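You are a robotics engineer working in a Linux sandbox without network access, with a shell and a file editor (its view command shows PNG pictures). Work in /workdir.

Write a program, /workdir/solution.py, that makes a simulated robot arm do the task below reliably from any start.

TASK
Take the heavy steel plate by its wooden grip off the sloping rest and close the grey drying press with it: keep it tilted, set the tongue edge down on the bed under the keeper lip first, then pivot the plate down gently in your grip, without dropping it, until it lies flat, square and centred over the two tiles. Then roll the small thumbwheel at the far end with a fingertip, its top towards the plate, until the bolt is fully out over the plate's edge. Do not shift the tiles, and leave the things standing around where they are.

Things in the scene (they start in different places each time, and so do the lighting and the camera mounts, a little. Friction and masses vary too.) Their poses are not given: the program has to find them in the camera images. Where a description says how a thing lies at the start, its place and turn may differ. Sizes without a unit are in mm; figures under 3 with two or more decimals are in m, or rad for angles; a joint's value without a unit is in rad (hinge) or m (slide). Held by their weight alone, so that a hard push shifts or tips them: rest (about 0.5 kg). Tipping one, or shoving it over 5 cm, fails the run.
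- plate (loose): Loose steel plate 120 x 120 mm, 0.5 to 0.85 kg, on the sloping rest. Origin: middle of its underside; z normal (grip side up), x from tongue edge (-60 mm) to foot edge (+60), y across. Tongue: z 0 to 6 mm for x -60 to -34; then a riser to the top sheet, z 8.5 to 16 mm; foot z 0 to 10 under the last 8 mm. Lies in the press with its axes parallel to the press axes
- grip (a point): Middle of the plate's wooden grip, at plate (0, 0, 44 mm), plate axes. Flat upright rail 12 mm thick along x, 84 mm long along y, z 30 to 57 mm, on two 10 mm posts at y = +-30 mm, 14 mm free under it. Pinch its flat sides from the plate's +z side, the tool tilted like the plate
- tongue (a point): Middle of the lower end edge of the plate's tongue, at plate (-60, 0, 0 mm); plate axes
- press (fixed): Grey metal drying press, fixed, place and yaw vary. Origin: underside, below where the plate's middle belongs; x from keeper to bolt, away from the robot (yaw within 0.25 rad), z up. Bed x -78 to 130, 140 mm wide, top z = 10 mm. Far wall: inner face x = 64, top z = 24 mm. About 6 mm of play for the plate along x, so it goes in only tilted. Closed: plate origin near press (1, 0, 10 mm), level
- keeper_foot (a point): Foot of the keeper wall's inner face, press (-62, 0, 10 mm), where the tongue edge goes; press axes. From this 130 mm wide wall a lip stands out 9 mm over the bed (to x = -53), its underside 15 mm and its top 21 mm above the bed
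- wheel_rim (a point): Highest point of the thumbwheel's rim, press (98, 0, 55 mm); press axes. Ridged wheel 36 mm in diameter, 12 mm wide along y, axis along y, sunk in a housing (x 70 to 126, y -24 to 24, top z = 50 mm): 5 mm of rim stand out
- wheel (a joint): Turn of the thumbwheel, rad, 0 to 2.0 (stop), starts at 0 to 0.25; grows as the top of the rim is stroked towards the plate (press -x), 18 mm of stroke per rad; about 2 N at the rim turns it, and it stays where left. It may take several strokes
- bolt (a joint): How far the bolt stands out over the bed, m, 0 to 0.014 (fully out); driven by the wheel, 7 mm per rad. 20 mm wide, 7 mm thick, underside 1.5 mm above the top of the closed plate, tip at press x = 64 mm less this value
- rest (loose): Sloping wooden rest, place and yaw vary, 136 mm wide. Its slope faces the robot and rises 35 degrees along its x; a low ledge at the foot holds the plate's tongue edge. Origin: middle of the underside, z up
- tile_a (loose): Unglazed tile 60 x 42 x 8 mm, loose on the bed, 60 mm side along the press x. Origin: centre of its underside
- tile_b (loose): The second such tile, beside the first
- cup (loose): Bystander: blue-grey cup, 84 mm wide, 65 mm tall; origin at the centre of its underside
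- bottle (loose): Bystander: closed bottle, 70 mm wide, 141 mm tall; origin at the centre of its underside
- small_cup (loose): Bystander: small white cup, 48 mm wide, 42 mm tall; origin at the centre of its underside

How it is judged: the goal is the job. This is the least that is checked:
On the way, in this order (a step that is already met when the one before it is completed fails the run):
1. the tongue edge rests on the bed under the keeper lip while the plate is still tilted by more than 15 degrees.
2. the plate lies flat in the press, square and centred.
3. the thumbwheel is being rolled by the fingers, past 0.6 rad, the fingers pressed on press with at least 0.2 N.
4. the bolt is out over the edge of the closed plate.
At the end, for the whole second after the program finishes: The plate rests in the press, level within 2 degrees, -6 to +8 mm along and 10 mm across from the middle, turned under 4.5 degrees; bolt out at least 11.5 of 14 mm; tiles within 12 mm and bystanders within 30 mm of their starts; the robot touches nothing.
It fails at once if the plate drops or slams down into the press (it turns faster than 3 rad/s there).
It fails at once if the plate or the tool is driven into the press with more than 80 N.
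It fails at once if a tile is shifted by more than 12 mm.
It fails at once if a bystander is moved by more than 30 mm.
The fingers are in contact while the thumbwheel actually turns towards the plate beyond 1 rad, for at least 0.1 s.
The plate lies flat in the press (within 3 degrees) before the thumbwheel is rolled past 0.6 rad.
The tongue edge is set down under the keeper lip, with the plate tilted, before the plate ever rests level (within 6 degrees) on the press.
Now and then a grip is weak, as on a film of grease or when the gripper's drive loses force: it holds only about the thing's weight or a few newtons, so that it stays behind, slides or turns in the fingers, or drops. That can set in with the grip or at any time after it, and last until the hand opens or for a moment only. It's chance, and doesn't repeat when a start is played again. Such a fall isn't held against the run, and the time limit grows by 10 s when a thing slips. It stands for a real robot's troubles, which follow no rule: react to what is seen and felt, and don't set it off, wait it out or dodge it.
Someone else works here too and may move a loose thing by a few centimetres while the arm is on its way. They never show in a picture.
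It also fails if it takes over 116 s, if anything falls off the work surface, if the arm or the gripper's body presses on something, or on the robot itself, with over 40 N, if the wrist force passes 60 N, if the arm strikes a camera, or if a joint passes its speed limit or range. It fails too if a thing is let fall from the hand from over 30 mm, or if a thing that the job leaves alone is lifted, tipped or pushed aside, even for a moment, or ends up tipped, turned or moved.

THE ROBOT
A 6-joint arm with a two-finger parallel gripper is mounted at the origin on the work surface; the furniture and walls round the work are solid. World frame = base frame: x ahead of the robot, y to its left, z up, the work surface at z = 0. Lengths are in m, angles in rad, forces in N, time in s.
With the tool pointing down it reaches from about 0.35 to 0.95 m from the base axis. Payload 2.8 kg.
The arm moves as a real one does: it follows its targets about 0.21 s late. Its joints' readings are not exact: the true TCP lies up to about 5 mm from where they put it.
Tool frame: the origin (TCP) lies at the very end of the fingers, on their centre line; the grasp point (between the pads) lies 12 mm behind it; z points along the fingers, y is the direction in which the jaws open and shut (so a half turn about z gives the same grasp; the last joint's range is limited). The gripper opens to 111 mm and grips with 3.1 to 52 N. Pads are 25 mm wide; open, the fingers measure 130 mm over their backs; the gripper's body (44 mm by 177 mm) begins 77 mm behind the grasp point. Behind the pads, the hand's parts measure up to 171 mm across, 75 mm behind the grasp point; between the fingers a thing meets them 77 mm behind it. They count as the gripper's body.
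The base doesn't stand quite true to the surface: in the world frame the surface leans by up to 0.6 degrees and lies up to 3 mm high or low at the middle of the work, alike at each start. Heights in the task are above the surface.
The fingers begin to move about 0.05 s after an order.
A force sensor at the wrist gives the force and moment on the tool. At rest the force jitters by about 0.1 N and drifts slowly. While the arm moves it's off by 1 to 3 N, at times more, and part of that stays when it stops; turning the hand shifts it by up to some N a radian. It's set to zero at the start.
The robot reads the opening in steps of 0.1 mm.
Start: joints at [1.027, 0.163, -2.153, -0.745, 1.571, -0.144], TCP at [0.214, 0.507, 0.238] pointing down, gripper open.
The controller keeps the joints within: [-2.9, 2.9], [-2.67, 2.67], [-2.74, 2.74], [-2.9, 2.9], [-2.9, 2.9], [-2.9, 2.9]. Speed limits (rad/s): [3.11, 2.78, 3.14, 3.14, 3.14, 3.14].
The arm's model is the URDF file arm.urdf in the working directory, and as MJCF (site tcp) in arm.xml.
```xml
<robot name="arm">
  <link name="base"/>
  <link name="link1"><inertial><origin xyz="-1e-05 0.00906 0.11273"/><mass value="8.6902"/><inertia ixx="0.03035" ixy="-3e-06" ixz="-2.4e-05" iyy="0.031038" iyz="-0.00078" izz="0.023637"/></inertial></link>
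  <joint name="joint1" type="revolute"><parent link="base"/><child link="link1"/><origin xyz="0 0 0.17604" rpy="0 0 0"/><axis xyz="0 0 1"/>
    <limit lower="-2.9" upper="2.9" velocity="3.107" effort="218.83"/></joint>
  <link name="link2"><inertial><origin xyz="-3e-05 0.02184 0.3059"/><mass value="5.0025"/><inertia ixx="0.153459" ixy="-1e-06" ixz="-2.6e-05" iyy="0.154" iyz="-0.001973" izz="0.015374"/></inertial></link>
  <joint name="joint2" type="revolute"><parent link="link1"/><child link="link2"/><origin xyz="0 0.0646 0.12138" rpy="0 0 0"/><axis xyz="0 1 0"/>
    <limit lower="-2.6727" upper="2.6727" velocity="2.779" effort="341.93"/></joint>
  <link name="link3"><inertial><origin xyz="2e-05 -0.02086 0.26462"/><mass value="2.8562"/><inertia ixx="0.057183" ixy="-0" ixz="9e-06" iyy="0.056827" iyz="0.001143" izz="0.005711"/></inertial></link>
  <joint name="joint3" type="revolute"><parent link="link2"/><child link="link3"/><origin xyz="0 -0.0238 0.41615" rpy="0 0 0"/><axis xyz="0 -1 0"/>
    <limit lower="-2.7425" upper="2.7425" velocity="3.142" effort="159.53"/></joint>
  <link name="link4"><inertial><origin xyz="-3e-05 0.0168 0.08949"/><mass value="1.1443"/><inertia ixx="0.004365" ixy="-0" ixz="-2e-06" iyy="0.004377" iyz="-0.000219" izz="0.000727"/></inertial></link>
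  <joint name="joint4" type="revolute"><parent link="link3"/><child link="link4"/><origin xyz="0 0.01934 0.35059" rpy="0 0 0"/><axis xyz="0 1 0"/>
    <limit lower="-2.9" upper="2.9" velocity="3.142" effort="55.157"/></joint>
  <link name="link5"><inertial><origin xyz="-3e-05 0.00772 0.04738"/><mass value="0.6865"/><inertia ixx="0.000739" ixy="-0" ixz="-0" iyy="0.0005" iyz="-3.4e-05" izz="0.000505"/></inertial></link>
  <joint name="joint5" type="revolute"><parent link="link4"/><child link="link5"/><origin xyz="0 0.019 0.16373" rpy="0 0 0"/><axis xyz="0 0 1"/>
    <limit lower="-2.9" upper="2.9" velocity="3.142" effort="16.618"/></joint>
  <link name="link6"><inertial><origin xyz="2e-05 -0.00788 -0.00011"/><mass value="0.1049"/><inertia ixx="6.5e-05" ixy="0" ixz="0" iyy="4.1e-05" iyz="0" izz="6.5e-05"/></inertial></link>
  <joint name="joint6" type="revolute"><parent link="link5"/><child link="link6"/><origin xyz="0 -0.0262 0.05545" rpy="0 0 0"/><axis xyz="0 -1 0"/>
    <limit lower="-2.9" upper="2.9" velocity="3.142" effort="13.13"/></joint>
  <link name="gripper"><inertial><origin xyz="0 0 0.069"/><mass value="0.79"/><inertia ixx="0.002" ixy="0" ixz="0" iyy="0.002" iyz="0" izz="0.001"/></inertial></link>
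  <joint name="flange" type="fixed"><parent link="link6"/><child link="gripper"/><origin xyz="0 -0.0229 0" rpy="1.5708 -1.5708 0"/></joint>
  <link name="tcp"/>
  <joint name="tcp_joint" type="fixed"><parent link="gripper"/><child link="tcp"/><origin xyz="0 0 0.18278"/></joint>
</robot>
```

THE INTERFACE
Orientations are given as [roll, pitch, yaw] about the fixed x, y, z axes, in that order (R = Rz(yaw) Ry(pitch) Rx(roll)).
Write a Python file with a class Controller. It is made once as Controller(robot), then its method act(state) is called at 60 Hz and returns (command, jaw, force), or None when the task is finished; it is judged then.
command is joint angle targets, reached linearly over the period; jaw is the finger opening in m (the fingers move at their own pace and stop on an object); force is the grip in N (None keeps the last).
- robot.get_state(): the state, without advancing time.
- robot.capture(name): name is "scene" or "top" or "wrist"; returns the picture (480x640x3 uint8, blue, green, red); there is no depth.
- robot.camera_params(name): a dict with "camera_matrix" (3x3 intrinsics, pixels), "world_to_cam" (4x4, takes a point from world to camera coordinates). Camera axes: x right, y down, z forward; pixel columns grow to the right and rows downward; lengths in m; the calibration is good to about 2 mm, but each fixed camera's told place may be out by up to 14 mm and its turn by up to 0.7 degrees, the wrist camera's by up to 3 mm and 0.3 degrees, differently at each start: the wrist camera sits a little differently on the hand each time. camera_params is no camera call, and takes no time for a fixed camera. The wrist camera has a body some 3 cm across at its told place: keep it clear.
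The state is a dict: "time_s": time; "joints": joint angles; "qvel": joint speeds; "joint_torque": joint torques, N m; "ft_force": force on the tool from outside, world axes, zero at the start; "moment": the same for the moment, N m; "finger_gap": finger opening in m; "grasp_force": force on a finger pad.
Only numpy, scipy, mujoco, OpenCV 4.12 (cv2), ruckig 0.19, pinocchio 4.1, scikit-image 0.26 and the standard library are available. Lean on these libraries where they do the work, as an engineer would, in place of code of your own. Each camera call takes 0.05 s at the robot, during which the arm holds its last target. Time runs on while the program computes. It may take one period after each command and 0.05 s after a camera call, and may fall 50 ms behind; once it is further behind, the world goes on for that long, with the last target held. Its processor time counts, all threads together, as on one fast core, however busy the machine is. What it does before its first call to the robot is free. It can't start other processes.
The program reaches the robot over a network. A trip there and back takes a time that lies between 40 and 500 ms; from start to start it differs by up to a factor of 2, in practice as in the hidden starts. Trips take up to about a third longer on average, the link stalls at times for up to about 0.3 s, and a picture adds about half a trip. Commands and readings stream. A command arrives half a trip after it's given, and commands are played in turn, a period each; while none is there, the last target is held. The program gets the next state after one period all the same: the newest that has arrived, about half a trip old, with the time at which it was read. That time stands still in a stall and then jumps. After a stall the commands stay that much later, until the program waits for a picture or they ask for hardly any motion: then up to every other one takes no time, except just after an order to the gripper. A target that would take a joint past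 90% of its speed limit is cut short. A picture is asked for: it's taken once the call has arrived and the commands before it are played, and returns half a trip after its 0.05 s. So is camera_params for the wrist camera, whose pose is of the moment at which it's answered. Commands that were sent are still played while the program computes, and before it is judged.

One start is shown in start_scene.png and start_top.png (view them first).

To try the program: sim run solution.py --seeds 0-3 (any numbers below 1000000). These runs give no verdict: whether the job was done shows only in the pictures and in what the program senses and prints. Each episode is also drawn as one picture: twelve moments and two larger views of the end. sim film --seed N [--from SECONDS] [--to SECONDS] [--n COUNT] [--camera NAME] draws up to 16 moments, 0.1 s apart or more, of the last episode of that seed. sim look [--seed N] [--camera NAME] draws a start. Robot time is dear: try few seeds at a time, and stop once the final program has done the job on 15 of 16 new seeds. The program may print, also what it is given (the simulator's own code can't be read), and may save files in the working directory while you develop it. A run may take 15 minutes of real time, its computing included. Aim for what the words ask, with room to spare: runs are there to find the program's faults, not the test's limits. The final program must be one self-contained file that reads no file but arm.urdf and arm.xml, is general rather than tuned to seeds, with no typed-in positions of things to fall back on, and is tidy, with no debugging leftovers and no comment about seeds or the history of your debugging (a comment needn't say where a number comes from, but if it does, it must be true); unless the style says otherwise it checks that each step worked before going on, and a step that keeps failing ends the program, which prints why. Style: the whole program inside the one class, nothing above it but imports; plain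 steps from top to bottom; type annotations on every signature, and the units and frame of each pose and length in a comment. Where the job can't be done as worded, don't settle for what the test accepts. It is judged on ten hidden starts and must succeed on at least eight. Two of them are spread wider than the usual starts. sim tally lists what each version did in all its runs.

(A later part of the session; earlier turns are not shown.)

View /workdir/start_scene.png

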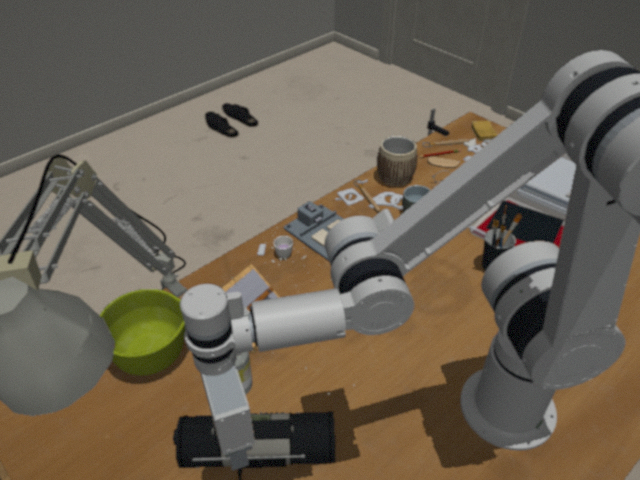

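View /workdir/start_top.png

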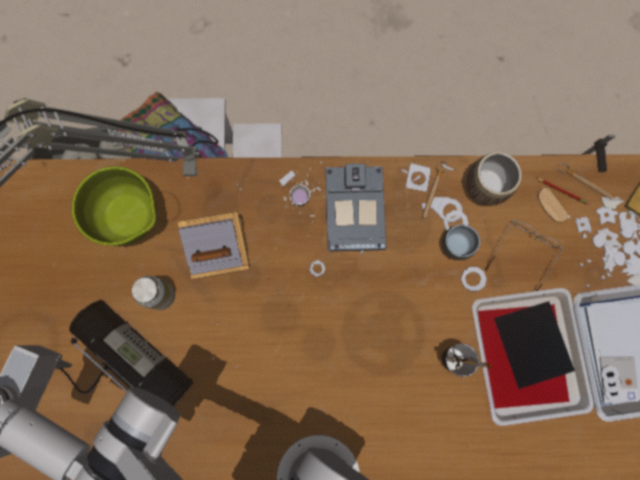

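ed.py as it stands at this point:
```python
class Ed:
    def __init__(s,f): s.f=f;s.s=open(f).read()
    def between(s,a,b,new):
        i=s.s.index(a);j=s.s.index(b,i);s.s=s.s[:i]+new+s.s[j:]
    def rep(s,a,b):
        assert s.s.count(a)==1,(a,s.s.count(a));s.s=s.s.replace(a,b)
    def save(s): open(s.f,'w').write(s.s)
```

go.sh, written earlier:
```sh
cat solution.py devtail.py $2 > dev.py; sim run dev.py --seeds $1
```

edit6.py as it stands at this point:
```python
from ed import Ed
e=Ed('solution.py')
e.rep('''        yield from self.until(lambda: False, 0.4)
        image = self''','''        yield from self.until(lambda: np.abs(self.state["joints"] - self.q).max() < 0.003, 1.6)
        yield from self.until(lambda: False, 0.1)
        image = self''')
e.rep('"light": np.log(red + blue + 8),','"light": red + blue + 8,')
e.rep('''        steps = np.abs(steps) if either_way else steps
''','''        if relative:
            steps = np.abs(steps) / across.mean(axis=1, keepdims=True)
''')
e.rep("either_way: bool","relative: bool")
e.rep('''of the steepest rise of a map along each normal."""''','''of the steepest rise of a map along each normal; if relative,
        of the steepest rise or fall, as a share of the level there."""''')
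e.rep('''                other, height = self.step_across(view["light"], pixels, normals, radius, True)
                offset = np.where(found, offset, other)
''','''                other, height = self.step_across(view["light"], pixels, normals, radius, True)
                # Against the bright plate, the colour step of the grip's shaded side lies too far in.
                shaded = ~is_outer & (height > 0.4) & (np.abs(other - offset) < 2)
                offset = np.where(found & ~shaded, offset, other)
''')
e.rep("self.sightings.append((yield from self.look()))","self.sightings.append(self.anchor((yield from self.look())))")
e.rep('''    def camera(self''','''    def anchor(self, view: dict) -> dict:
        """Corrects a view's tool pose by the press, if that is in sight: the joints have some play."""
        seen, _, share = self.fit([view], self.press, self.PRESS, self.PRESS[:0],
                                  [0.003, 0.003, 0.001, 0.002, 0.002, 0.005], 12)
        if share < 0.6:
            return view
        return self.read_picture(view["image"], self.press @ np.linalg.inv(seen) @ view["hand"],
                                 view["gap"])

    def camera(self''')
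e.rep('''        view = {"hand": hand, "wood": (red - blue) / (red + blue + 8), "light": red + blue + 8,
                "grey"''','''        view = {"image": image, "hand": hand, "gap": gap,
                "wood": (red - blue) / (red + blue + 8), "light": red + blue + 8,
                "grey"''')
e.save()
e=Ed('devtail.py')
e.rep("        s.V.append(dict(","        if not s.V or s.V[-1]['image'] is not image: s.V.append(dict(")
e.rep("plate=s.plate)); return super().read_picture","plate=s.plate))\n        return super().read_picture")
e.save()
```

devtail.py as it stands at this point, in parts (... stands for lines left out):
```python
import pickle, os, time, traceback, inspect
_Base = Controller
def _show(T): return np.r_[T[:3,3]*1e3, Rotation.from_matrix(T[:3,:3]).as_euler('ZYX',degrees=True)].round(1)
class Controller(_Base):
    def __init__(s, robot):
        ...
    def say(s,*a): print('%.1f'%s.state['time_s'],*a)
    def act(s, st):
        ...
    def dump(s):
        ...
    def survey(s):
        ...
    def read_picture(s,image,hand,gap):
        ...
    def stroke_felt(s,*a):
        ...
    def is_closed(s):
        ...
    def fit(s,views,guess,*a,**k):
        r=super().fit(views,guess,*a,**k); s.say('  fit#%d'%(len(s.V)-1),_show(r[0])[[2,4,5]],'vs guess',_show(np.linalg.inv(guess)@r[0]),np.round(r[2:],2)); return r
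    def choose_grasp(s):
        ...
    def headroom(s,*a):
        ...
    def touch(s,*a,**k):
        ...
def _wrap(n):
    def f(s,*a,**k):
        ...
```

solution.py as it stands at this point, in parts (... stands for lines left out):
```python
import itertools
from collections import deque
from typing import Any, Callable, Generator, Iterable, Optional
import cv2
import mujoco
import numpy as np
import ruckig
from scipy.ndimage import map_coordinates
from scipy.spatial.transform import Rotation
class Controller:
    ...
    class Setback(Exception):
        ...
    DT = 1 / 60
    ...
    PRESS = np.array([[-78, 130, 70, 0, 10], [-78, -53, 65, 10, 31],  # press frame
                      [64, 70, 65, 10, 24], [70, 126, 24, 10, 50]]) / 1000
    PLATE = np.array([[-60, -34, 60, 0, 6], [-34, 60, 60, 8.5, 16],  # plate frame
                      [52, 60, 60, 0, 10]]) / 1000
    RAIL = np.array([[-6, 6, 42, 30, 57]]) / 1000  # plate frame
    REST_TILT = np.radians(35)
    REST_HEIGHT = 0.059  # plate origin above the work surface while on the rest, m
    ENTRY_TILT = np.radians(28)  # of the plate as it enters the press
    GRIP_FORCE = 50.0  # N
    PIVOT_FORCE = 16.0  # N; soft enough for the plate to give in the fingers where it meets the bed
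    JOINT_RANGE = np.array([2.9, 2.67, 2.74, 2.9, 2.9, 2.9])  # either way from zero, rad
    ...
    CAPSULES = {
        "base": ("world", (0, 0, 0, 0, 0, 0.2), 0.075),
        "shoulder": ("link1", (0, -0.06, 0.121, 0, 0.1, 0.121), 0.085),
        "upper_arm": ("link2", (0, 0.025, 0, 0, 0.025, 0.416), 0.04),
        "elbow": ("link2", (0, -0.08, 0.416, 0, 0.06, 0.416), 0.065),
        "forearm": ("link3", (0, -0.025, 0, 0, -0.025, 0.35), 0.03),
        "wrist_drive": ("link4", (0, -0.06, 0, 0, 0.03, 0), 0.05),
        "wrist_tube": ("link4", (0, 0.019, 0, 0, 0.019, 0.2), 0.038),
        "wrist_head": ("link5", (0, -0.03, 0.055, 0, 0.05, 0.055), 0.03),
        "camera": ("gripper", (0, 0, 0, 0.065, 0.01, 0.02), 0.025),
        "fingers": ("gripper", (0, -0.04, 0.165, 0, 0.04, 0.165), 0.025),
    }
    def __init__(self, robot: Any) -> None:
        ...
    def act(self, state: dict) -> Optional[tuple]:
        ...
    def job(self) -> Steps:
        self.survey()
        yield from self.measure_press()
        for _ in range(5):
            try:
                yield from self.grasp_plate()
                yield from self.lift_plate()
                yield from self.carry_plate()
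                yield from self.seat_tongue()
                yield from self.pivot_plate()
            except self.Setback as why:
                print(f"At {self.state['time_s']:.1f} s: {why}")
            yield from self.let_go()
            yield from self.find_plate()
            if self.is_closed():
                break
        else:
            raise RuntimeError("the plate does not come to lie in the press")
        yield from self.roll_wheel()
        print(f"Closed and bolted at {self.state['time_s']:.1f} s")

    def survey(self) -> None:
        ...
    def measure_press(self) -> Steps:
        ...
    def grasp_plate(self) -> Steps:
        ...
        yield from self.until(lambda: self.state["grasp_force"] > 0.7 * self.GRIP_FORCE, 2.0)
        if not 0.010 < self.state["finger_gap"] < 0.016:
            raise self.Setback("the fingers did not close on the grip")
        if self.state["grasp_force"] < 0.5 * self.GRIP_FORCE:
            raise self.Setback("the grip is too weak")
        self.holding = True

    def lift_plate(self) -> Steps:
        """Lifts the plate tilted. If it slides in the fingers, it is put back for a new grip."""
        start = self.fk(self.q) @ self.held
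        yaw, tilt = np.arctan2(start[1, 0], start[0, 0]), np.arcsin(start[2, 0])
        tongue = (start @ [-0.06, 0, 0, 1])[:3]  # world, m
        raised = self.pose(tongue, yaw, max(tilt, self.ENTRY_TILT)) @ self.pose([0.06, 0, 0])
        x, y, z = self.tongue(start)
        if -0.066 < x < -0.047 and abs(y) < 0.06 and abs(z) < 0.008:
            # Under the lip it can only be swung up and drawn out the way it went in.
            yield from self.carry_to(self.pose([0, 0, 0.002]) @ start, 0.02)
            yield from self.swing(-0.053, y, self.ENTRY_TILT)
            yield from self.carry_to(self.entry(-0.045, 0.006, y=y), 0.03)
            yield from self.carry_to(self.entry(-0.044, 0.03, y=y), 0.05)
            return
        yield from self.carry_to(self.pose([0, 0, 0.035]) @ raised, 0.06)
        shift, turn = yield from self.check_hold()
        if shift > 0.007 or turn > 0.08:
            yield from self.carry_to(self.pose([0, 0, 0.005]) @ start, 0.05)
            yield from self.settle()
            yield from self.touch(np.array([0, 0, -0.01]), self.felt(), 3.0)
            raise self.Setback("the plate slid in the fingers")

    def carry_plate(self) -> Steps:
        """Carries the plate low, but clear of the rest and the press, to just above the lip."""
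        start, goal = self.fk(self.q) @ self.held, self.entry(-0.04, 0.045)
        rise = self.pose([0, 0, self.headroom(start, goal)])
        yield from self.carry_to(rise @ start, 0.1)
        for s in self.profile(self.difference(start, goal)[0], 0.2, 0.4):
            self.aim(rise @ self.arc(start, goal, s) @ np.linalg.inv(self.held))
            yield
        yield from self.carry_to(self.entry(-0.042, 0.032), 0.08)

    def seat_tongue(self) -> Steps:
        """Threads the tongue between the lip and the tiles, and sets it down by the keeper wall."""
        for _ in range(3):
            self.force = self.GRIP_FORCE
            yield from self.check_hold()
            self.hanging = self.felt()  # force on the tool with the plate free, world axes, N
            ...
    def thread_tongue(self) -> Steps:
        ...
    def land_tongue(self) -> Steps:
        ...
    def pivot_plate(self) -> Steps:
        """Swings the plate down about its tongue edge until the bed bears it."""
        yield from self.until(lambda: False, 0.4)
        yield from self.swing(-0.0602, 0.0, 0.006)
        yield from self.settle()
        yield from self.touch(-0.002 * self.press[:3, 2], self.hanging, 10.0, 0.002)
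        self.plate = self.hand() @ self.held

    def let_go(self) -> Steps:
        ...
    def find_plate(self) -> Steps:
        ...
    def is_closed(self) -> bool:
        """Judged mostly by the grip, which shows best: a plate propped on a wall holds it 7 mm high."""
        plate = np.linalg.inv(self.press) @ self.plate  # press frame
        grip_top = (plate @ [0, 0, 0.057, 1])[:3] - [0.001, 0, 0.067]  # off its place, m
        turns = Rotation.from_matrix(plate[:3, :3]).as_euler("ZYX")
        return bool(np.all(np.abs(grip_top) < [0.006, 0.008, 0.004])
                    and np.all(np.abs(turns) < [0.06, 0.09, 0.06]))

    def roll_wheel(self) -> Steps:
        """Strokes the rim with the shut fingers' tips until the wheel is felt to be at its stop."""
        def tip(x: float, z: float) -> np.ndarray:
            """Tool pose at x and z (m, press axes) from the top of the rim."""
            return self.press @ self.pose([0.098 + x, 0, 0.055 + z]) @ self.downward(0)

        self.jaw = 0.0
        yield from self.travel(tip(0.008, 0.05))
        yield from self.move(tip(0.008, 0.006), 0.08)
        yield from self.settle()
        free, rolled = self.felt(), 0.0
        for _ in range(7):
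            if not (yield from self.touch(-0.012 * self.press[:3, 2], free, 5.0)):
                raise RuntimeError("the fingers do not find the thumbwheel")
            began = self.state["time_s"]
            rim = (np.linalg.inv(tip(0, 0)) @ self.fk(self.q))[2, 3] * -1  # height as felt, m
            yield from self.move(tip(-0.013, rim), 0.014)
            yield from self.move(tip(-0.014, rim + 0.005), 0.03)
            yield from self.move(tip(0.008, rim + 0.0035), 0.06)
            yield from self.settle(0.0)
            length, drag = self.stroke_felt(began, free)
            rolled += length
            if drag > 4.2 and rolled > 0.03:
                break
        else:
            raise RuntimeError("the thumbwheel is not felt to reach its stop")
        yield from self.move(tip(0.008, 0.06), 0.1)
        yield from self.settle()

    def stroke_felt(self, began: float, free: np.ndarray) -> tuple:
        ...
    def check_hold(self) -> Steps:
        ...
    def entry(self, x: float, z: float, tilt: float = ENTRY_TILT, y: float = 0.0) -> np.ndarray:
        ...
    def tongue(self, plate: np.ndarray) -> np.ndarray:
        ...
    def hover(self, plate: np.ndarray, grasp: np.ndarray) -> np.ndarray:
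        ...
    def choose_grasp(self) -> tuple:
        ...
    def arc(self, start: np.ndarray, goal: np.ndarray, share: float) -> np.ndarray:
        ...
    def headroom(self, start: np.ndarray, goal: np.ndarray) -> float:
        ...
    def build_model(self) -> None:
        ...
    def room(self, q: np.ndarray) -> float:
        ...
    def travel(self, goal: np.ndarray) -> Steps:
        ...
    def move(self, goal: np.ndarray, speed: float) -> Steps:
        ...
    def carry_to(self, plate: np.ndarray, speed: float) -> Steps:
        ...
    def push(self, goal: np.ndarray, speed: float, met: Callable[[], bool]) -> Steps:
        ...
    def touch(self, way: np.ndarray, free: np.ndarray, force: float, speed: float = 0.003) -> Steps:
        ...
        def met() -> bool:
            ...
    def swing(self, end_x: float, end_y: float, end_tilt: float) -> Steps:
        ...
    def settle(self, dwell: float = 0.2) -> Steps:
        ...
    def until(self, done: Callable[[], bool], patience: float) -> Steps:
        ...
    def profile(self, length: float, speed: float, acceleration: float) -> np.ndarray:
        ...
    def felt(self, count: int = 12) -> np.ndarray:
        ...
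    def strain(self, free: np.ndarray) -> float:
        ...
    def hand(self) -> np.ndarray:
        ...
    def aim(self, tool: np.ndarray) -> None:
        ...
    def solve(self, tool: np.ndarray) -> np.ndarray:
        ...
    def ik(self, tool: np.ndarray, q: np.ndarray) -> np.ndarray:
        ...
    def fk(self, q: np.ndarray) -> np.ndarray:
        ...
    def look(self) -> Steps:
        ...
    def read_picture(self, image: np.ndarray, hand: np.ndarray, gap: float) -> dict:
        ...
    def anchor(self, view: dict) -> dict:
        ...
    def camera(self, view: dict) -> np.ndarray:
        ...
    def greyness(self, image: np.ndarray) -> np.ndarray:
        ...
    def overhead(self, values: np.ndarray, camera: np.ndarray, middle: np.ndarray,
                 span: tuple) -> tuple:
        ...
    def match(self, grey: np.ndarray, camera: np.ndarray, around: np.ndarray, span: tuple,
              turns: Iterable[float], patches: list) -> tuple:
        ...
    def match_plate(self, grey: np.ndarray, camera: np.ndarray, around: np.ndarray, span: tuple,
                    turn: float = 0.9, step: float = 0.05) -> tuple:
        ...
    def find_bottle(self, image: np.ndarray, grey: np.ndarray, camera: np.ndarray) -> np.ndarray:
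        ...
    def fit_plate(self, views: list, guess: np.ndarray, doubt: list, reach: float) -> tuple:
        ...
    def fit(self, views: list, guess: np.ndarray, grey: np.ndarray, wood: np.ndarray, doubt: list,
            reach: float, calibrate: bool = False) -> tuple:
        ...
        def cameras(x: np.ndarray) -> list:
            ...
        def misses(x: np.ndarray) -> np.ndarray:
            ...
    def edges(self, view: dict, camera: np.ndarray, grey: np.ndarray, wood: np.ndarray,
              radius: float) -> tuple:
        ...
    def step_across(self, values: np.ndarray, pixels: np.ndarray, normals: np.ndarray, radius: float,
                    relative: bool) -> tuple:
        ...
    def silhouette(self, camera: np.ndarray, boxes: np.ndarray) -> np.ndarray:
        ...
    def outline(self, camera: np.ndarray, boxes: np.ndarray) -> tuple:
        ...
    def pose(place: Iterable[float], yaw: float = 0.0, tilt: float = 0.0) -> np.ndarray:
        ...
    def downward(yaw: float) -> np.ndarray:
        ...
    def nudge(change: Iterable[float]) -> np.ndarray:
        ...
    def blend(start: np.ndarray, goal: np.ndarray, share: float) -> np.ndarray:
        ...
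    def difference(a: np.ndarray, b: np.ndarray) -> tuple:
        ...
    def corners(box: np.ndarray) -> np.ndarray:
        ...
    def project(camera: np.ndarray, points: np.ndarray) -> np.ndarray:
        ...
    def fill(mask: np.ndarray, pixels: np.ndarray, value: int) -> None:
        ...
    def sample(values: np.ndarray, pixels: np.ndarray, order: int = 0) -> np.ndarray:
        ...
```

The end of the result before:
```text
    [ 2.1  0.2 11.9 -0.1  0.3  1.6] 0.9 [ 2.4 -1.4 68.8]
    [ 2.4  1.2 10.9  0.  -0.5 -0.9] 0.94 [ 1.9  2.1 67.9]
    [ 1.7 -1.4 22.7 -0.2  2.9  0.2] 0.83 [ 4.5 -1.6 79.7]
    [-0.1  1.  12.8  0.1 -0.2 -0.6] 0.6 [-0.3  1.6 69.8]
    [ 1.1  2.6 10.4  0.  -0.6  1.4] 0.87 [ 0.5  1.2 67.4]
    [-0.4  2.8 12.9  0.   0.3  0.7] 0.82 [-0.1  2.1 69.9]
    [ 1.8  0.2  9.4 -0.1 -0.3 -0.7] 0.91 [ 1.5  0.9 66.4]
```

```bash
cd /workdir; cat > edit7.py <<'E'
from ed import Ed
e=Ed('solution.py')
e.rep("[0.001, 0, 0.067]","[0.001, 0, 0.0675]")
e.rep("[0.006, 0.008, 0.004]","[0.006, 0.008, 0.0045]")
e.rep("abs(z) < 0.008:","z < 0.012:")
e.rep("if shift > 0.007 or turn > 0.08:","if tilt > self.ENTRY_TILT and (shift > 0.007 or turn > 0.08):")
e.rep("If it slides in the fingers, it is put back for a new grip.","If it slides in the fingers, it goes back onto the rest.")
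e.rep("self.hanging, 10.0, 0.002)","self.hanging, 7.5, 0.002)")
e.rep('''        yield from self.move(tip(0.008, 0.06), 0.1)
''','''        yield from self.move(tip(0.008, 0.025), 0.1)
        self.jaw = 0.111
        yield from self.move(tip(-0.04, 0.06), 0.1)
''')
e.save()
E
python edit7.py; sh go.sh 100-104 | grep -v -e drawn -e 'fit#0' -e survey -e grasp_plate -e 'touch True \[10'
```

```text
seed 100: ran (55.61 s)
  peaks (forces smoothed over 0.04 s; joint_speed as a share of its limit): {'wrist_N': 25.42, 'joint_speed': 0.7}
  printed:
    0.0   lean 10 side 1 room 60
    7.9   fit#1 [ 2.7 -0.3 -0.1] vs guess [ 1.1 -2.9  0.   0.  -0.1  0. ] [0.83]
    7.9   lean 0 side -1 room 36
    11.4   fit#2 [ 62.3 -35.2  -0. ] vs guess [ 2.5 -2.1  2.4 -1.9 -0.2 -1.3] [0.82]
    tag 578_-160
    16.6   fit#3 [ 96.9 -35.2  -0.5] vs guess [-0.3  0.2 -0.2 -0.  -0.  -0.5] [0.82]
    16.6   headroom 0.009
    20.8   fit#4 [ 70.8 -28.3  -0.5] vs guess [-0.   0.9 -2.2 -0.  -0.  -0.5] [0.74]
    25.1 land_tongue -> True F [-0.17  2.07 -3.61] gap 11.9 g 16 tongue [-59.41  -0.12  -0.3 ] tilt 24.7
    31.0   touch True [-60.65  -0.02   7.4 ] [-1.73  2.7   2.87]
    31.0 pivot_plate -> None F [-0.82  2.35 -2.41] gap 11.9 g 16 tongue [-60.2   -0.1   -0.78] tilt 0.4
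    35.1   fit#5 [ 3.1 -0.3 -0.1] vs guess [-0.2 -0.2  0.4 -0.  -0.  -0. ] [0.86]
    37.3   fit#6 [ 2.8 -0.3 -0.1] vs guess [-0.5  0.1  0.1  0.  -0.  -0. ] [0.83]
    37.3   fit#6 [12.  -0.5 -1. ] vs guess [ 2.  -0.8 -0.4 -0.3  0.1 -0.9] [0.9]
    37.3 CLOSED [ 1.8 -0.9  9.3 -0.3 -0.2 -0.9] grip [ 1.52  0.01 66.25]
    46.3   stroke 20.7 mm drag 1.9
    51.5   stroke 17.4 mm drag 6.5
    Closed and bolted at 53.9 s
seed 101: ran (54.45 s)
  peaks (forces smoothed over 0.04 s; joint_speed as a share of its limit): {'wrist_N': 26.04, 'joint_speed': 0.7}
  printed:
    0.0   lean 0 side -1 room 36
    7.5   fit#1 [ 3.4 -0.2  0.1] vs guess [-1.6  2.7 -0.   0.  -0.1 -0. ] [0.96]
    7.5   lean 0 side -1 room 41
    10.4   fit#2 [ 63.6 -35.4  -0.6] vs guess [ 0.9 -2.5  5.  -0.5 -0.4 -0.9] [0.81]
    tag 454_240
    15.5   fit#3 [ 97.8 -35.4   0.1] vs guess [-0.5  0.3 -0.7  0.   0.1  0.1] [0.83]
    15.5   headroom 0.0
    20.3   fit#4 [ 73.5 -28.3   0.1] vs guess [ 0.5  0.7 -0.1 -0.  -0.1 -0. ] [0.91]
    24.9 land_tongue -> True F [ 1.98 -2.05 -4.77] gap 11.9 g 16 tongue [-58.95  -0.22  -0.55] tilt 24.2
    29.4   touch True [-60.78   0.19   9.55] [ 0.39 -3.17  2.17]
    29.4 pivot_plate -> None F [ 1.79 -2.86 -0.65] gap 12.0 g 16 tongue [-60.71   0.19  -0.79] tilt 0.7
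    33.4   fit#5 [ 3.5 -0.2  0.1] vs guess [ 0.1  0.2  0.2  0.  -0.  -0. ] [1.]
    35.6   fit#6 [ 3.3 -0.2  0.1] vs guess [-0.1 -0.1 -0.1 -0.  -0.  -0. ] [0.98]
    35.6   fit#6 [13.  -0.3 -0.7] vs guess [ 0.5  0.3 -0.3  0.3  0.6 -0.8] [0.83]
    35.6 CLOSED [-0.2  0.5  9.7  0.3 -0.1 -0.8] grip [-0.32  1.33 66.66]
    45.0   stroke 19.3 mm drag 2.7
    50.4   stroke 16.3 mm drag 4.2
    Closed and bolted at 52.8 s
seed 102: ran (58.96 s)
  peaks (forces smoothed over 0.04 s; joint_speed as a share of its limit): {'wrist_N': 27.4, 'joint_speed': 0.7}
  printed:
    0.0   lean -10 side -1 room 40
    7.5   fit#1 [ 0.2 -0.3  0.3] vs guess [-1.3 -0.3  0.2 -0.  -0.2  0.1] [0.96]
    7.5   lean -20 side -1 room 52
    10.6   fit#2 [ 60.4 -35.1   0.6] vs guess [ 1.1  2.5  1.  -0.8 -0.2  0.1] [0.8]
    tag 486_124
    15.7   fit#3 [ 94.5 -35.   -1.2] vs guess [-0.2 -0.5 -0.9  0.1  0.1 -1.1] [0.85]
    15.7   headroom 0.0
    19.8   fit#4 [ 70.5 -28.3   0.5] vs guess [ 0.4  0.   0.2  0.1 -0.   0.2] [0.95]
    24.5 land_tongue -> True F [ 0.94  0.62 -6.39] gap 11.9 g 16 tongue [-58.94  -0.27  -0.52] tilt 24.1
    30.2   touch True [-60.55  -0.02   7.19] [-1.54 -0.06  2.84]
    30.2 pivot_plate -> None F [ 0.08 -0.32 -2.41] gap 11.9 g 16 tongue [-60.38  -0.05  -0.89] tilt 0.4
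    34.3   fit#5 [ 0.4 -0.3  0.3] vs guess [-0.1  0.2  0.2  0.  -0.  -0. ] [0.98]
    36.5   fit#6 [ 0.1 -0.3  0.3] vs guess [-0.1  0.1 -0.  -0.  -0.  -0. ] [0.97]
    36.5   fit#6 [10.8 -0.5 -0.3] vs guess [ 2.   1.5  1.1 -0.1  0.2 -0.5] [0.89]
    36.5 CLOSED [ 1.6  1.4 10.6 -0.1 -0.2 -0.6] grip [ 1.41  2.   67.59]
    44.5   stroke 20.7 mm drag 2.2
    49.7   stroke 17.2 mm drag 3.3
    54.9   stroke 17.3 mm drag 7.1
    Closed and bolted at 57.3 s
seed 103: ran (60.74 s)
  peaks (forces smoothed over 0.04 s; joint_speed as a share of its limit): {'wrist_N': 26.03, 'joint_speed': 0.7}
  printed:
    0.0   lean 27 side 1 room 41
    7.2   fit#1 [ 2.1 -0.3  0.1] vs guess [ 2.9 -2.6 -0.  -0.  -0.1  0.1] [0.97]
    7.2   lean 20 side 1 room 34
    10.2   fit#2 [ 62.3 -35.    0.6] vs guess [-0.4 -1.5  4.3 -1.9  0.  -0.8] [0.9]
    tag 494_276
    15.3   fit#3 [ 97.7 -34.9  -0.3] vs guess [ 0.1  0.5  0.5 -0.   0.1 -0.3] [0.94]
    15.3   headroom 0.039
    20.9   fit#4 [ 71.7 -28.3   0.1] vs guess [ 0.2  0.2 -0.8  0.  -0.  -0. ] [0.94]
    25.1 land_tongue -> True F [-0.01  0.48 -5.26] gap 11.9 g 16 tongue [-58.08   0.18   0.37] tilt 25.0
    30.9   touch True [-60.71   0.67   8.08] [-0.62 -1.3   2.59]
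    30.9 pivot_plate -> None F [-0.54  0.   -2.68] gap 12.0 g 16 tongue [-60.05   0.54   0.02] tilt 0.4
    34.8   fit#5 [ 2.2 -0.3  0.1] vs guess [ 0.4  0.   0.1 -0.  -0.   0. ] [0.96]
    36.9   fit#6 [ 2.2 -0.3  0.1] vs guess [ 0.1  0.2  0.1 -0.   0.   0. ] [0.97]
    36.9   fit#6 [11.6 -0.1  1.4] vs guess [ 0.5  1.1 -0.8  0.1  0.5  1.3] [0.78]
    36.9 CLOSED [0.5 1.6 9.6 0.  0.1 1.4] grip [ 0.61  0.25 66.58]
    45.6   stroke 20.5 mm drag 2.1
    51.5   stroke 16.5 mm drag 2.4
    56.8   stroke 16.8 mm drag 6.9
    Closed and bolted at 59.1 s
seed 104: ran (63.79 s, 0.05 s of it while the program computed)
  peaks (forces smoothed over 0.04 s; joint_speed as a share of its limit): {'wrist_N': 25.34, 'joint_speed': 0.7}
  printed:
    0.0   lean -20 side -1 room 35
    8.8   fit#1 [ 3.1 -0.3  0.1] vs guess [-1.2  2.2 -0.1  0.  -0.1 -0. ] [0.83]
    8.8   lean -20 side -1 room 41
    12.3   fit#2 [ 62.6 -36.4  -1.3] vs guess [ 2.8  1.5  2.5  2.5 -1.4  0.4] [0.95]
    12.3   lean -10 side -1 room 36
    tag 574_-152
    14.8   fit#3 [ 62.2 -35.5  -1.3] vs guess [-0.  -0.  -0.6  2.4  0.8  1.8] [0.91]
    20.5   fit#4 [ 95.  -35.4   1. ] vs guess [-0.   0.3 -2.6  0.   0.   1. ] [0.94]
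    20.5   headroom 0.047
    26.3   fit#5 [ 72.2 -28.2   0.8] vs guess [ 0.  -0.2 -1.4  0.   0.   0.7] [0.69]
    30.9 land_tongue -> True F [ 0.91 -0.24 -6.35] gap 11.9 g 16 tongue [-59.58  -0.52  -0.59] tilt 24.4
    37.0   touch True [-60.69  -0.03   7.11] [-1.71  0.94  0.01]
    37.0 pivot_plate -> None F [-1.27  0.39 -4.38] gap 11.9 g 16 tongue [-60.28  -0.14  -1.18] tilt 0.4
    41.5   fit#6 [ 3.2 -0.3  0.1] vs guess [ 0.3  0.   0.   0.  -0.  -0. ] [0.82]
    44.2   fit#7 [ 3.1 -0.3  0.1] vs guess [-0.1  0.2  0.   0.  -0.  -0. ] [0.82]
    44.2   fit#7 [11.9 -1.  -0.7] vs guess [ 2.   0.5 -0.5 -0.  -0.4 -0.7] [0.85]
    44.2 CLOSED [ 1.7  0.4  8.8 -0.  -0.7 -0.8] grip [ 0.96  1.18 65.76]
    53.4   stroke 21.2 mm drag 2.3
    59.5   stroke 17.9 mm drag 4.6
    Closed and bolted at 62.0 s
5 run
```

```bash
cd /workdir; cat > ends.py <<'E'
import sys,glob,cv2,numpy as np,os
im=[]
for s in sys.argv[1:]:
    f=max(glob.glob(f'pics/film_*_{s}.png'),key=os.path.getmtime);a=cv2.imread(f)[675+60:675+380,150:450]
    a=cv2.resize((255*(a/255)**.7).astype(np.uint8),None,fx=1.5,fy=1.5,interpolation=cv2.INTER_CUBIC);im.append(cv2.putText(a,s,(5,25),0,.9,(0,255,255),2))
im+=[im[0]*0]*(-len(im)%4)
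cv2.imwrite('m.png',np.vstack([np.hstack(im[i:i+4]) for i in range(0,len(im),4)]))
E
python ends.py 100 101 102 103 104
cat > edit8.py <<'E'
from ed import Ed
e=Ed('solution.py')
e.rep("drag > 4.2 and","drag > 5.0 and")
e.save()
e=Ed('devtail.py')
e.rep("r=super().fit(views,guess,*a,**k); s.say(","r=super().fit(views,guess,*a,**k)\n        if len(a[1]) or k.get('calibrate'): s.say(")
e.rep("np.round(r[2:],2)); return r","np.round(r[2:],2))\n        return r")
e.save()
E
python edit8.py
cat > inj.py <<'E'

_C2=Controller
class Controller(_C2):
    t0=None; over=False
    PLAN={578:('lift_plate',0.0),454:('carry_plate',1.2),486:('seat_tongue',2.0),494:('pivot_plate',1.2)}
    def act(s,st):
        r=super().act(st)
        if r is None or not hasattr(s,'rough') or s.over: return r
        name,dt=s.PLAN[round(s.rough[0,3]*1e3)]
        T=[t for t,n in s.E if n==name]
        if T and st['time_s']>T[0]+dt:
            if s.jaw>0.02: s.over=True; return r
            if s.t0 is None: s.t0=1; s.say('INJECT')
            return r[0],r[1],3.1
        return r
for _n in ('lift_plate','carry_plate','seat_tongue'): _wrap(_n)
E
sh go.sh 100-103 inj.py | grep -v -e drawn -e survey -e 'touch True \[10'
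```

View /workdir/m.png

```text
seed 100: ran (70.91 s, 0.12 s of it while the program computed)
  peaks (forces smoothed over 0.04 s; joint_speed as a share of its limit): {'wrist_N': 25.53, 'joint_speed': 0.7}
  printed:
    0.0   lean 10 side 1 room 60
    7.9   fit#1 [ 2.7 -0.3 -0.1] vs guess [ 1.1 -2.9  0.   0.  -0.1  0. ] [0.83]
    7.9   lean 0 side -1 room 36
    11.4   fit#2 [ 62.3 -35.2  -0. ] vs guess [ 2.5 -2.1  2.4 -1.9 -0.2 -1.3] [0.82]
    tag 578_-160
    14.3 grasp_plate -> None F [-1.58  1.91 -0.3 ] gap 11.8 g 50 tongue [-131.34  172.73   15.85] tilt 35.0
    14.3 INJECT
    At 15.4 s: the plate slipped out of the fingers
    22.4   fit#4 [ 63.8 -36.4  -0.8] vs guess [-10.8   1.5 -18.6  -0.4  -1.1  -0.9] [0.84]
    22.4 not closed [-90.4 204.5  61.8  36.5 -36.2  -0.5] grip [-117.72  184.9   107.77]
    22.4   lean 10 side 1 room 50
    26.2   fit#5 [ 62.4 -35.2   0.4] vs guess [-1.   0.1 -1.1 -0.2  1.2  1.1] [0.86]
    26.2   fit#5 [ 62.8 -36.1  -0. ] vs guess [-0.7  0.1 -0.8 -0.2  0.3  0.6] [0.83]
    29.3 grasp_plate -> None F [ 0.18  0.28 -0.12] gap 11.8 g 50 tongue [-129.64  175.6    15.47] tilt 35.9
    31.6   fit#6 [ 97.8 -36.    0.5] vs guess [-0.1 -0.2  0.1 -0.   0.   0.5] [0.81]
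    31.6 lift_plate -> None F [ 0.67  0.56 -4.81] gap 11.8 g 50 tongue [-129.61  175.74   50.58] tilt 35.8
    31.6   headroom 0.009
    34.4 carry_plate -> None F [ 0.14  0.18 -4.81] gap 11.8 g 50 tongue [-40.49   1.17  53.44] tilt 27.9
    35.8   fit#7 [ 71.5 -28.2   0.5] vs guess [ 0.2  0.2 -1.6 -0.   0.1  0.5] [0.79]
    39.9 land_tongue -> True F [ 0.16  0.11 -3.24] gap 11.9 g 16 tongue [-58.55  -1.04   0.43] tilt 25.2
    39.9 seat_tongue -> None F [ 0.16  0.11 -3.24] gap 11.9 g 16 tongue [-58.55  -1.04   0.43] tilt 25.2
    46.0   touch True [-60.47  -0.05   8.13] [-1.45  0.6   3.02]
    46.0 pivot_plate -> None F [-0.1   0.01 -1.66] gap 12.0 g 16 tongue [-60.06  -0.05  -0.62] tilt 0.4
    52.3   fit#9 [12.9 -0.5  1.4] vs guess [0.9 1.  0.3 0.1 0.1 1.5] [0.86]
    52.3 CLOSED [ 0.9  0.9 10.1  0.1 -0.2  1.5] grip [ 0.63 -0.52 67.11]
    61.2   stroke 20.3 mm drag 2.4
    66.8   stroke 17.6 mm drag 6.9
    Closed and bolted at 69.2 s
seed 101: ran (76.18 s, 0.54 s of it while the program computed)
  peaks (forces smoothed over 0.04 s; joint_speed as a share of its limit): {'wrist_N': 26.99, 'joint_speed': 0.7}
  printed:
    0.0   lean 0 side -1 room 36
    7.5   fit#1 [ 3.4 -0.2  0.1] vs guess [-1.6  2.7 -0.   0.  -0.1 -0. ] [0.96]
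    7.5   lean 0 side -1 room 41
    10.4   fit#2 [ 63.6 -35.4  -0.6] vs guess [ 0.9 -2.5  5.  -0.5 -0.4 -0.9] [0.81]
    tag 454_240
    13.3 grasp_plate -> None F [ 1.75 -1.94  0.54] gap 11.8 g 50 tongue [  96.79 -412.54   15.64] tilt 35.2
    15.5   fit#3 [ 97.8 -35.4   0.1] vs guess [-0.5  0.3 -0.7  0.   0.1  0.1] [0.83]
    15.5 lift_plate -> None F [ 1.57 -2.06 -5.8 ] gap 11.8 g 50 tongue [  97.06 -412.13   49.97] tilt 35.2
    15.5   headroom 0.0
    16.8 INJECT
    At 17.3 s: the plate slipped out of the fingers
    24.0   fit#5 [ 96.3 -26.5  -0.4] vs guess [-0.3 -0.8  2.6  2.6  1.   0.8] [0.15]
    24.0   fit#5 [ 6.  -0.4 -0.5] vs guess [ 3.2 -2.1  2.6 -0.  -0.4 -0.5] [0.89]
    24.0   fit#5 [ 6.  -0.4 -0.5] vs guess [ 3.2 -2.1 -9.4 -0.  -0.4 -0.5] [0.89]
    24.0   fit#5 [ 6.  -0.5 -0.6] vs guess [ -7.1  -0.5 -16.5  -0.    8.1  -0.6] [0.89]
    24.0   fit#5 [ 6.1 -0.5 -0.6] vs guess [-16.9   0.3 -23.1  -0.   18.4  -0.6] [0.9]
    24.0   fit#5 [ 5.9 -0.4 -0.3] vs guess [  4.1  -2.6 -17.3   0.   -0.4 -14.7] [0.89]
    24.0   fit#5 [ 6.3 -0.5 -1. ] vs guess [  4.1   5.9 -16.1  -0.2  -0.4  13.4] [0.92]
    24.0   fit#5 [ 33.9 -27.5  25.4] vs guess [ -3.7  -4.1 -13.6   0.1  -4.9   1.6] [0.23]
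    24.0   fit#5 [ 6.6 -0.6 -1.3] vs guess [-28.7  23.1 -26.2   3.4  22.8  21.1] [0.92]
    24.0   fit#5 [-15.5 -25.7  -5.3] vs guess [-34.3  40.8 -71.1  15.2   8.1   4.3] [0.22]
    24.0 not closed [  96.8 -240.6    2.9    3.9   -0.2   -1. ] grip [  96.44 -239.6    59.94]
    24.0   lean 0 side -1 room 41
    26.7   fit#6 [ 5.7 -0.4 -0.9] vs guess [-0.6 -0.1 -0.6  0.1  0.1  0.1] [0.89]
    26.7   fit#6 [ 6.4 -0.5 -1.2] vs guess [-0.1 -0.1  0.1 -0.  -0.1 -0.3] [0.86]
    29.8 grasp_plate -> None F [ 0.89 -2.06  0.22] gap 11.8 g 50 tongue [  36.75 -244.91   -7.21] tilt 0.3
    33.2   fit#7 [ 67.1 -28.    1. ] vs guess [-0.4  0.1 -1.8  0.1  0.   1.1] [0.88]
    33.2 lift_plate -> None F [ 1.62 -2.03 -6.28] gap 11.8 g 50 tongue [  37.37 -244.58   25.84] tilt 27.7
    33.2   headroom 0.0
    35.7 carry_plate -> None F [ 1.45 -1.62 -6.12] gap 11.8 g 50 tongue [-38.58  -1.76  45.77] tilt 27.8
    37.0   fit#8 [ 72.6 -28.3   0. ] vs guess [ 0.4  0.8 -1.  -0.  -0.1 -0.1] [0.92]
    41.5 land_tongue -> True F [ 1.86 -2.2  -4.89] gap 11.9 g 16 tongue [-59.09  -0.27  -0.61] tilt 24.2
    41.5 seat_tongue -> None F [ 1.86 -2.2  -4.89] gap 11.9 g 16 tongue [-59.09  -0.27  -0.61] tilt 24.2
    46.0   touch True [-60.88   0.06   9.49] [ 1.06 -2.49  1.98]
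    46.0 pivot_plate -> None F [ 2.19 -2.29  0.3 ] gap 12.0 g 16 tongue [-60.67   0.07  -0.76] tilt 0.7
    52.1   fit#10 [13.2 -0.3 -0.8] vs guess [ 0.4  0.3 -0.2  0.3  0.7 -0.9] [0.82]
    52.1 CLOSED [-0.3  0.4  9.8  0.3 -0.  -0.9] grip [-0.35  1.3  66.8 ]
    61.2   stroke 19.2 mm drag 2.6
    66.7   stroke 16.6 mm drag 4.6
    72.1   stroke 16.2 mm drag 7.2
    Closed and bolted at 74.5 s
seed 102: stopped at 116.01 s: out of time (116.01 s, 0.75 s of it while the program computed)
  peaks (forces smoothed over 0.04 s; joint_speed as a share of its limit): {'wrist_N': 57.47, 'joint_speed': 0.7}
  printed:
    0.0   lean -10 side -1 room 40
    7.5   fit#1 [ 0.2 -0.3  0.3] vs guess [-1.3 -0.3  0.2 -0.  -0.2  0.1] [0.96]
    7.5   lean -20 side -1 room 52
    10.6   fit#2 [ 60.4 -35.1   0.6] vs guess [ 1.1  2.5  1.  -0.8 -0.1  0.1] [0.8]
    tag 486_124
    13.6 grasp_plate -> None F [-0.79  0.23 -1.01] gap 11.8 g 50 tongue [  22.39 -290.63   17.06] tilt 34.9
    15.8   fit#3 [ 94.4 -35.   -1.2] vs guess [-0.2 -0.6 -1.1  0.1  0.1 -1.1] [0.85]
    15.8 lift_plate -> None F [ 0.29  0.15 -7.75] gap 11.8 g 50 tongue [  22.74 -291.27   51.19] tilt 34.9
    15.8   headroom 0.0
    18.5 carry_plate -> None F [-0.01  0.32 -7.61] gap 11.8 g 50 tongue [-38.85  -2.09  45.28] tilt 27.8
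    19.9   fit#4 [ 70.6 -28.3   0.5] vs guess [ 0.4  0.   0.3  0.1 -0.   0.2] [0.95]
    20.5 INJECT
    At 21.1 s: the plate slipped out of the fingers
    28.0   fit#6 [ 53.1 -28.    0.3] vs guess [-0.7 -6.  -5.2  1.7  0.5  0.8] [0.27]
    28.0   fit#6 [20.3  9.7  0.8] vs guess [-11.6  -5.3  20.1   0.2   9.7   0.8] [0.85]
    28.0   fit#6 [20.3  9.8  0.8] vs guess [-7.4 -1.5  8.2  0.2  9.8  0.8] [0.85]
    28.0   fit#6 [20.2  9.7  0.9] vs guess [-15.    2.9   2.3   0.2  18.3   1. ] [0.85]
    28.0   fit#6 [20.3  9.7  0.9] vs guess [-28.7   7.4  -0.6   0.2  28.6   1. ] [0.85]
    28.0   fit#6 [20.1  9.7  1.2] vs guess [ -7.7  -9.2   2.2  -2.2   9.5 -13.3] [0.86]
    28.0   fit#6 [20.6  9.9  0.5] vs guess [-6.8 13.9  4.   2.7  9.5 15.1] [0.85]
    28.0   fit#6 [36.5 -7.1 15. ] vs guess [-18.   -2.7  -0.9  -1.6  16.5  -6.9] [0.33]
    28.0   fit#6 [ 44.7 -16.2  -6. ] vs guess [-7.5  4.4  4.7 -1.5  7.9 15.2] [0.35]
    28.0   fit#6 [ 44.9 -16.5  -4.5] vs guess [-25.   -2.2   0.1   1.2  18.5  -3.8] [0.34]
    28.0 not closed [ 2.7  6.3 19.9  0.  10.   0.9] grip [12.62  5.37 75.99]
    28.0   lean -20 side -1 room 56
    30.6   fit#7 [19.8  9.4  1.3] vs guess [-1.1  3.3 -0.5  3.1 -0.3 -0.4] [0.85]
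    30.6   fit#7 [21.7 10.2  0.2] vs guess [-1.  -0.3  1.5 -0.1  0.4 -1. ] [0.78]
    33.7 grasp_plate -> None F [-5.49  0.57  6.74] gap 11.8 g 50 tongue [-57.39   5.94  22.26] tilt -10.5
    37.7   fit#8 [ 94.7 -28.   -0. ] vs guess [ 0.4 -1.4 -1.1  0.1 -0.  -0. ] [0.95]
    37.7 lift_plate -> None F [ 0.1   0.13 -7.66] gap 11.8 g 50 tongue [-55.93   4.71  56.56] tilt 27.8
    37.7   headroom 0.0
    38.9 carry_plate -> None F [ 0.29 -0.23 -6.88] gap 11.8 g 50 tongue [-46.32   3.17  44.67] tilt 26.3
    40.2   fit#9 [ 70.3 -28.3   0.4] vs guess [-0.  -0.   0.1  0.1 -0.   0.1] [0.94]
    42.3 land_tongue -> False F [ 0.25 -1.2  -0.99] gap 11.8 g 50 tongue [-45.94   0.02   6.94] tilt 28.4
    45.1   fit#10 [ 70.4 -28.3   0.2] vs guess [-0.1  0.2  0.   0.  -0.  -0.1] [0.95]
    49.7 land_tongue -> True F [ 1.88  0.6  -6.18] gap 11.9 g 16 tongue [-58.97  -0.22  -0.47] tilt 24.2
    49.7 seat_tongue -> None F [ 1.88  0.6  -6.18] gap 11.9 g 16 tongue [-58.97  -0.22  -0.47] tilt 24.2
    55.4   touch True [-62.2    0.03   9.63] [-15.52   4.07  32.05]
    55.4 pivot_plate -> None F [-15.48   4.12  32.07] gap 12.4 g 16 tongue [-60.16   0.5    1.8 ] tilt 0.8
    61.7   fit#12 [19.   0.6  0. ] vs guess [-0.9  0.7  6.2  0.1  1.7 -0.3] [0.91]
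    61.7 not closed [-1.2  1.3 18.9  0.2  0.9 -0.3] grip [-0.36  1.55 75.85]
    61.7   lean -20 side -1 room 56
    64.0   fit#13 [24.6  2.  -0.4] vs guess [-1.2  1.5  5.5  2.8  1.4 -0.4] [0.85]
    64.0   fit#13 [19.2  0.6 -0. ] vs guess [-0.2 -0.   0.2  0.   0.  -0.1] [0.83]
    67.1 grasp_plate -> None F [-0.15  0.12  0.76] gap 11.8 g 50 tongue [-61.5    1.     9.92] tilt -0.9
    73.1 lift_plate -> None F [-0.17  0.27 -7.88] gap 11.8 g 50 tongue [-47.36   1.64   5.58] tilt 27.6
    73.1   headroom 0.003
    74.5 carry_plate -> None F [-0.1   0.33 -7.09] gap 11.8 g 50 tongue [-40.57  -0.63  46.93] tilt 26.9
    75.9   fit#14 [ 69.2 -28.3   0.9] vs guess [ 0.5 -1.3 -1.4 -0.  -0.1  0.6] [0.9]
    80.4 land_tongue -> True F [ 0.69  0.31 -6.47] gap 11.9 g 16 tongue [-58.7   -0.15  -0.22] tilt 24.4
    80.4 seat_tongue -> None F [ 0.69  0.31 -6.47] gap 11.9 g 16 tongue [-58.7   -0.15  -0.22] tilt 24.4
    86.1   touch True [-62.2    0.08   9.88] [-12.53   4.65  31.53]
    86.1 pivot_plate -> None F [-12.43   4.54  31.63] gap 12.4 g 16 tongue [-59.97   0.57   2.06] tilt 0.8
    92.4   fit#16 [18.4  0.6 -0.1] vs guess [-1.1  1.   5.3  0.1  1.7 -0.3] [0.91]
    92.4 not closed [-1.1  1.6 18.2  0.2  0.8 -0.4] grip [-0.32  1.97 75.24]
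    92.4   lean -20 side -1 room 56
    94.8   fit#17 [17.5  0.3  0.3] vs guess [ 0.  -0.7 -1.   2.9 -0.3  0.3] [0.76]
    94.8   fit#17 [18.8  0.5 -0.3] vs guess [-0.2 -0.   0.4  0.  -0.  -0.2] [0.84]
    97.8 grasp_plate -> None F [-0.93 -0.12  1.18] gap 11.8 g 50 tongue [-61.46   1.33   9.44] tilt -0.8
    103.8 lift_plate -> None F [ 0.27  0.01 -7.65] gap 11.8 g 50 tongue [-47.41   2.5    6.51] tilt 27.9
    103.8   headroom 0.003
    105.2 carry_plate -> None F [ 0.23  0.15 -7.03] gap 11.8 g 50 tongue [-40.32  -0.19  47.61] tilt 26.8
    106.7   fit#18 [ 69.4 -28.3   1. ] vs guess [ 0.5 -1.3 -1.2 -0.  -0.1  0.7] [0.91]
    111.3 land_tongue -> True F [ 2.42  0.52 -6.2 ] gap 11.9 g 16 tongue [-58.84  -0.21  -0.34] tilt 24.2
    111.3 seat_tongue -> None F [ 2.42  0.52 -6.2 ] gap 11.9 g 16 tongue [-58.84  -0.21  -0.34] tilt 24.2
seed 103: ran (58.93 s)
  peaks (forces smoothed over 0.04 s; joint_speed as a share of its limit): {'wrist_N': 26.28, 'joint_speed': 0.7}
  printed:
    0.0   lean 27 side 1 room 41
    7.2   fit#1 [ 2.1 -0.3  0.1] vs guess [ 2.9 -2.6 -0.  -0.  -0.1  0.1] [0.97]
    7.2   lean 20 side 1 room 34
    10.2   fit#2 [ 62.3 -35.    0.6] vs guess [-0.4 -1.5  4.3 -1.9  0.  -0.8] [0.9]
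    tag 494_276
    13.2 grasp_plate -> None F [-0.43  0.59 -0.57] gap 11.8 g 50 tongue [-117.51 -353.21   16.91] tilt 34.7
    15.3   fit#3 [ 97.7 -34.9  -0.3] vs guess [ 0.1  0.5  0.5 -0.   0.1 -0.3] [0.94]
    15.3 lift_plate -> None F [-0.19  0.22 -6.84] gap 11.8 g 50 tongue [-117.64 -352.63   52.33] tilt 34.6
    15.3   headroom 0.039
    19.5 carry_plate -> None F [-0.27  0.6  -6.15] gap 11.8 g 50 tongue [-39.31  -0.29  76.93] tilt 28.2
    20.9   fit#4 [ 71.7 -28.3   0.1] vs guess [ 0.2  0.2 -0.8  0.  -0.  -0. ] [0.94]
    25.1 land_tongue -> True F [-0.01  0.48 -5.26] gap 11.9 g 16 tongue [-58.08   0.18   0.37] tilt 25.0
    25.1 seat_tongue -> None F [-0.01  0.48 -5.26] gap 11.9 g 16 tongue [-58.08   0.18   0.37] tilt 25.0
    26.3 INJECT
    29.6   touch True [-60.58   0.74  10.47] [-2.38 -0.3   5.83]
    29.6 pivot_plate -> None F [-2.24 -0.19  5.27] gap 12.2 g 3 tongue [-59.68   0.64   0.8 ] tilt 0.7
    35.7   fit#6 [11.5 -0.5  1.4] vs guess [ 0.1  0.6 -2.1  0.3  0.5  1.2] [0.76]
    35.7 CLOSED [ 0.4  1.2  9.5  0.2 -0.2  1.3] grip [ 0.19 -0.05 66.45]
    44.3   stroke 20.6 mm drag 2.3
    49.5   stroke 16.9 mm drag 2.7
    55.0   stroke 16.9 mm drag 7.2
    Closed and bolted at 57.3 s
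4 run
```

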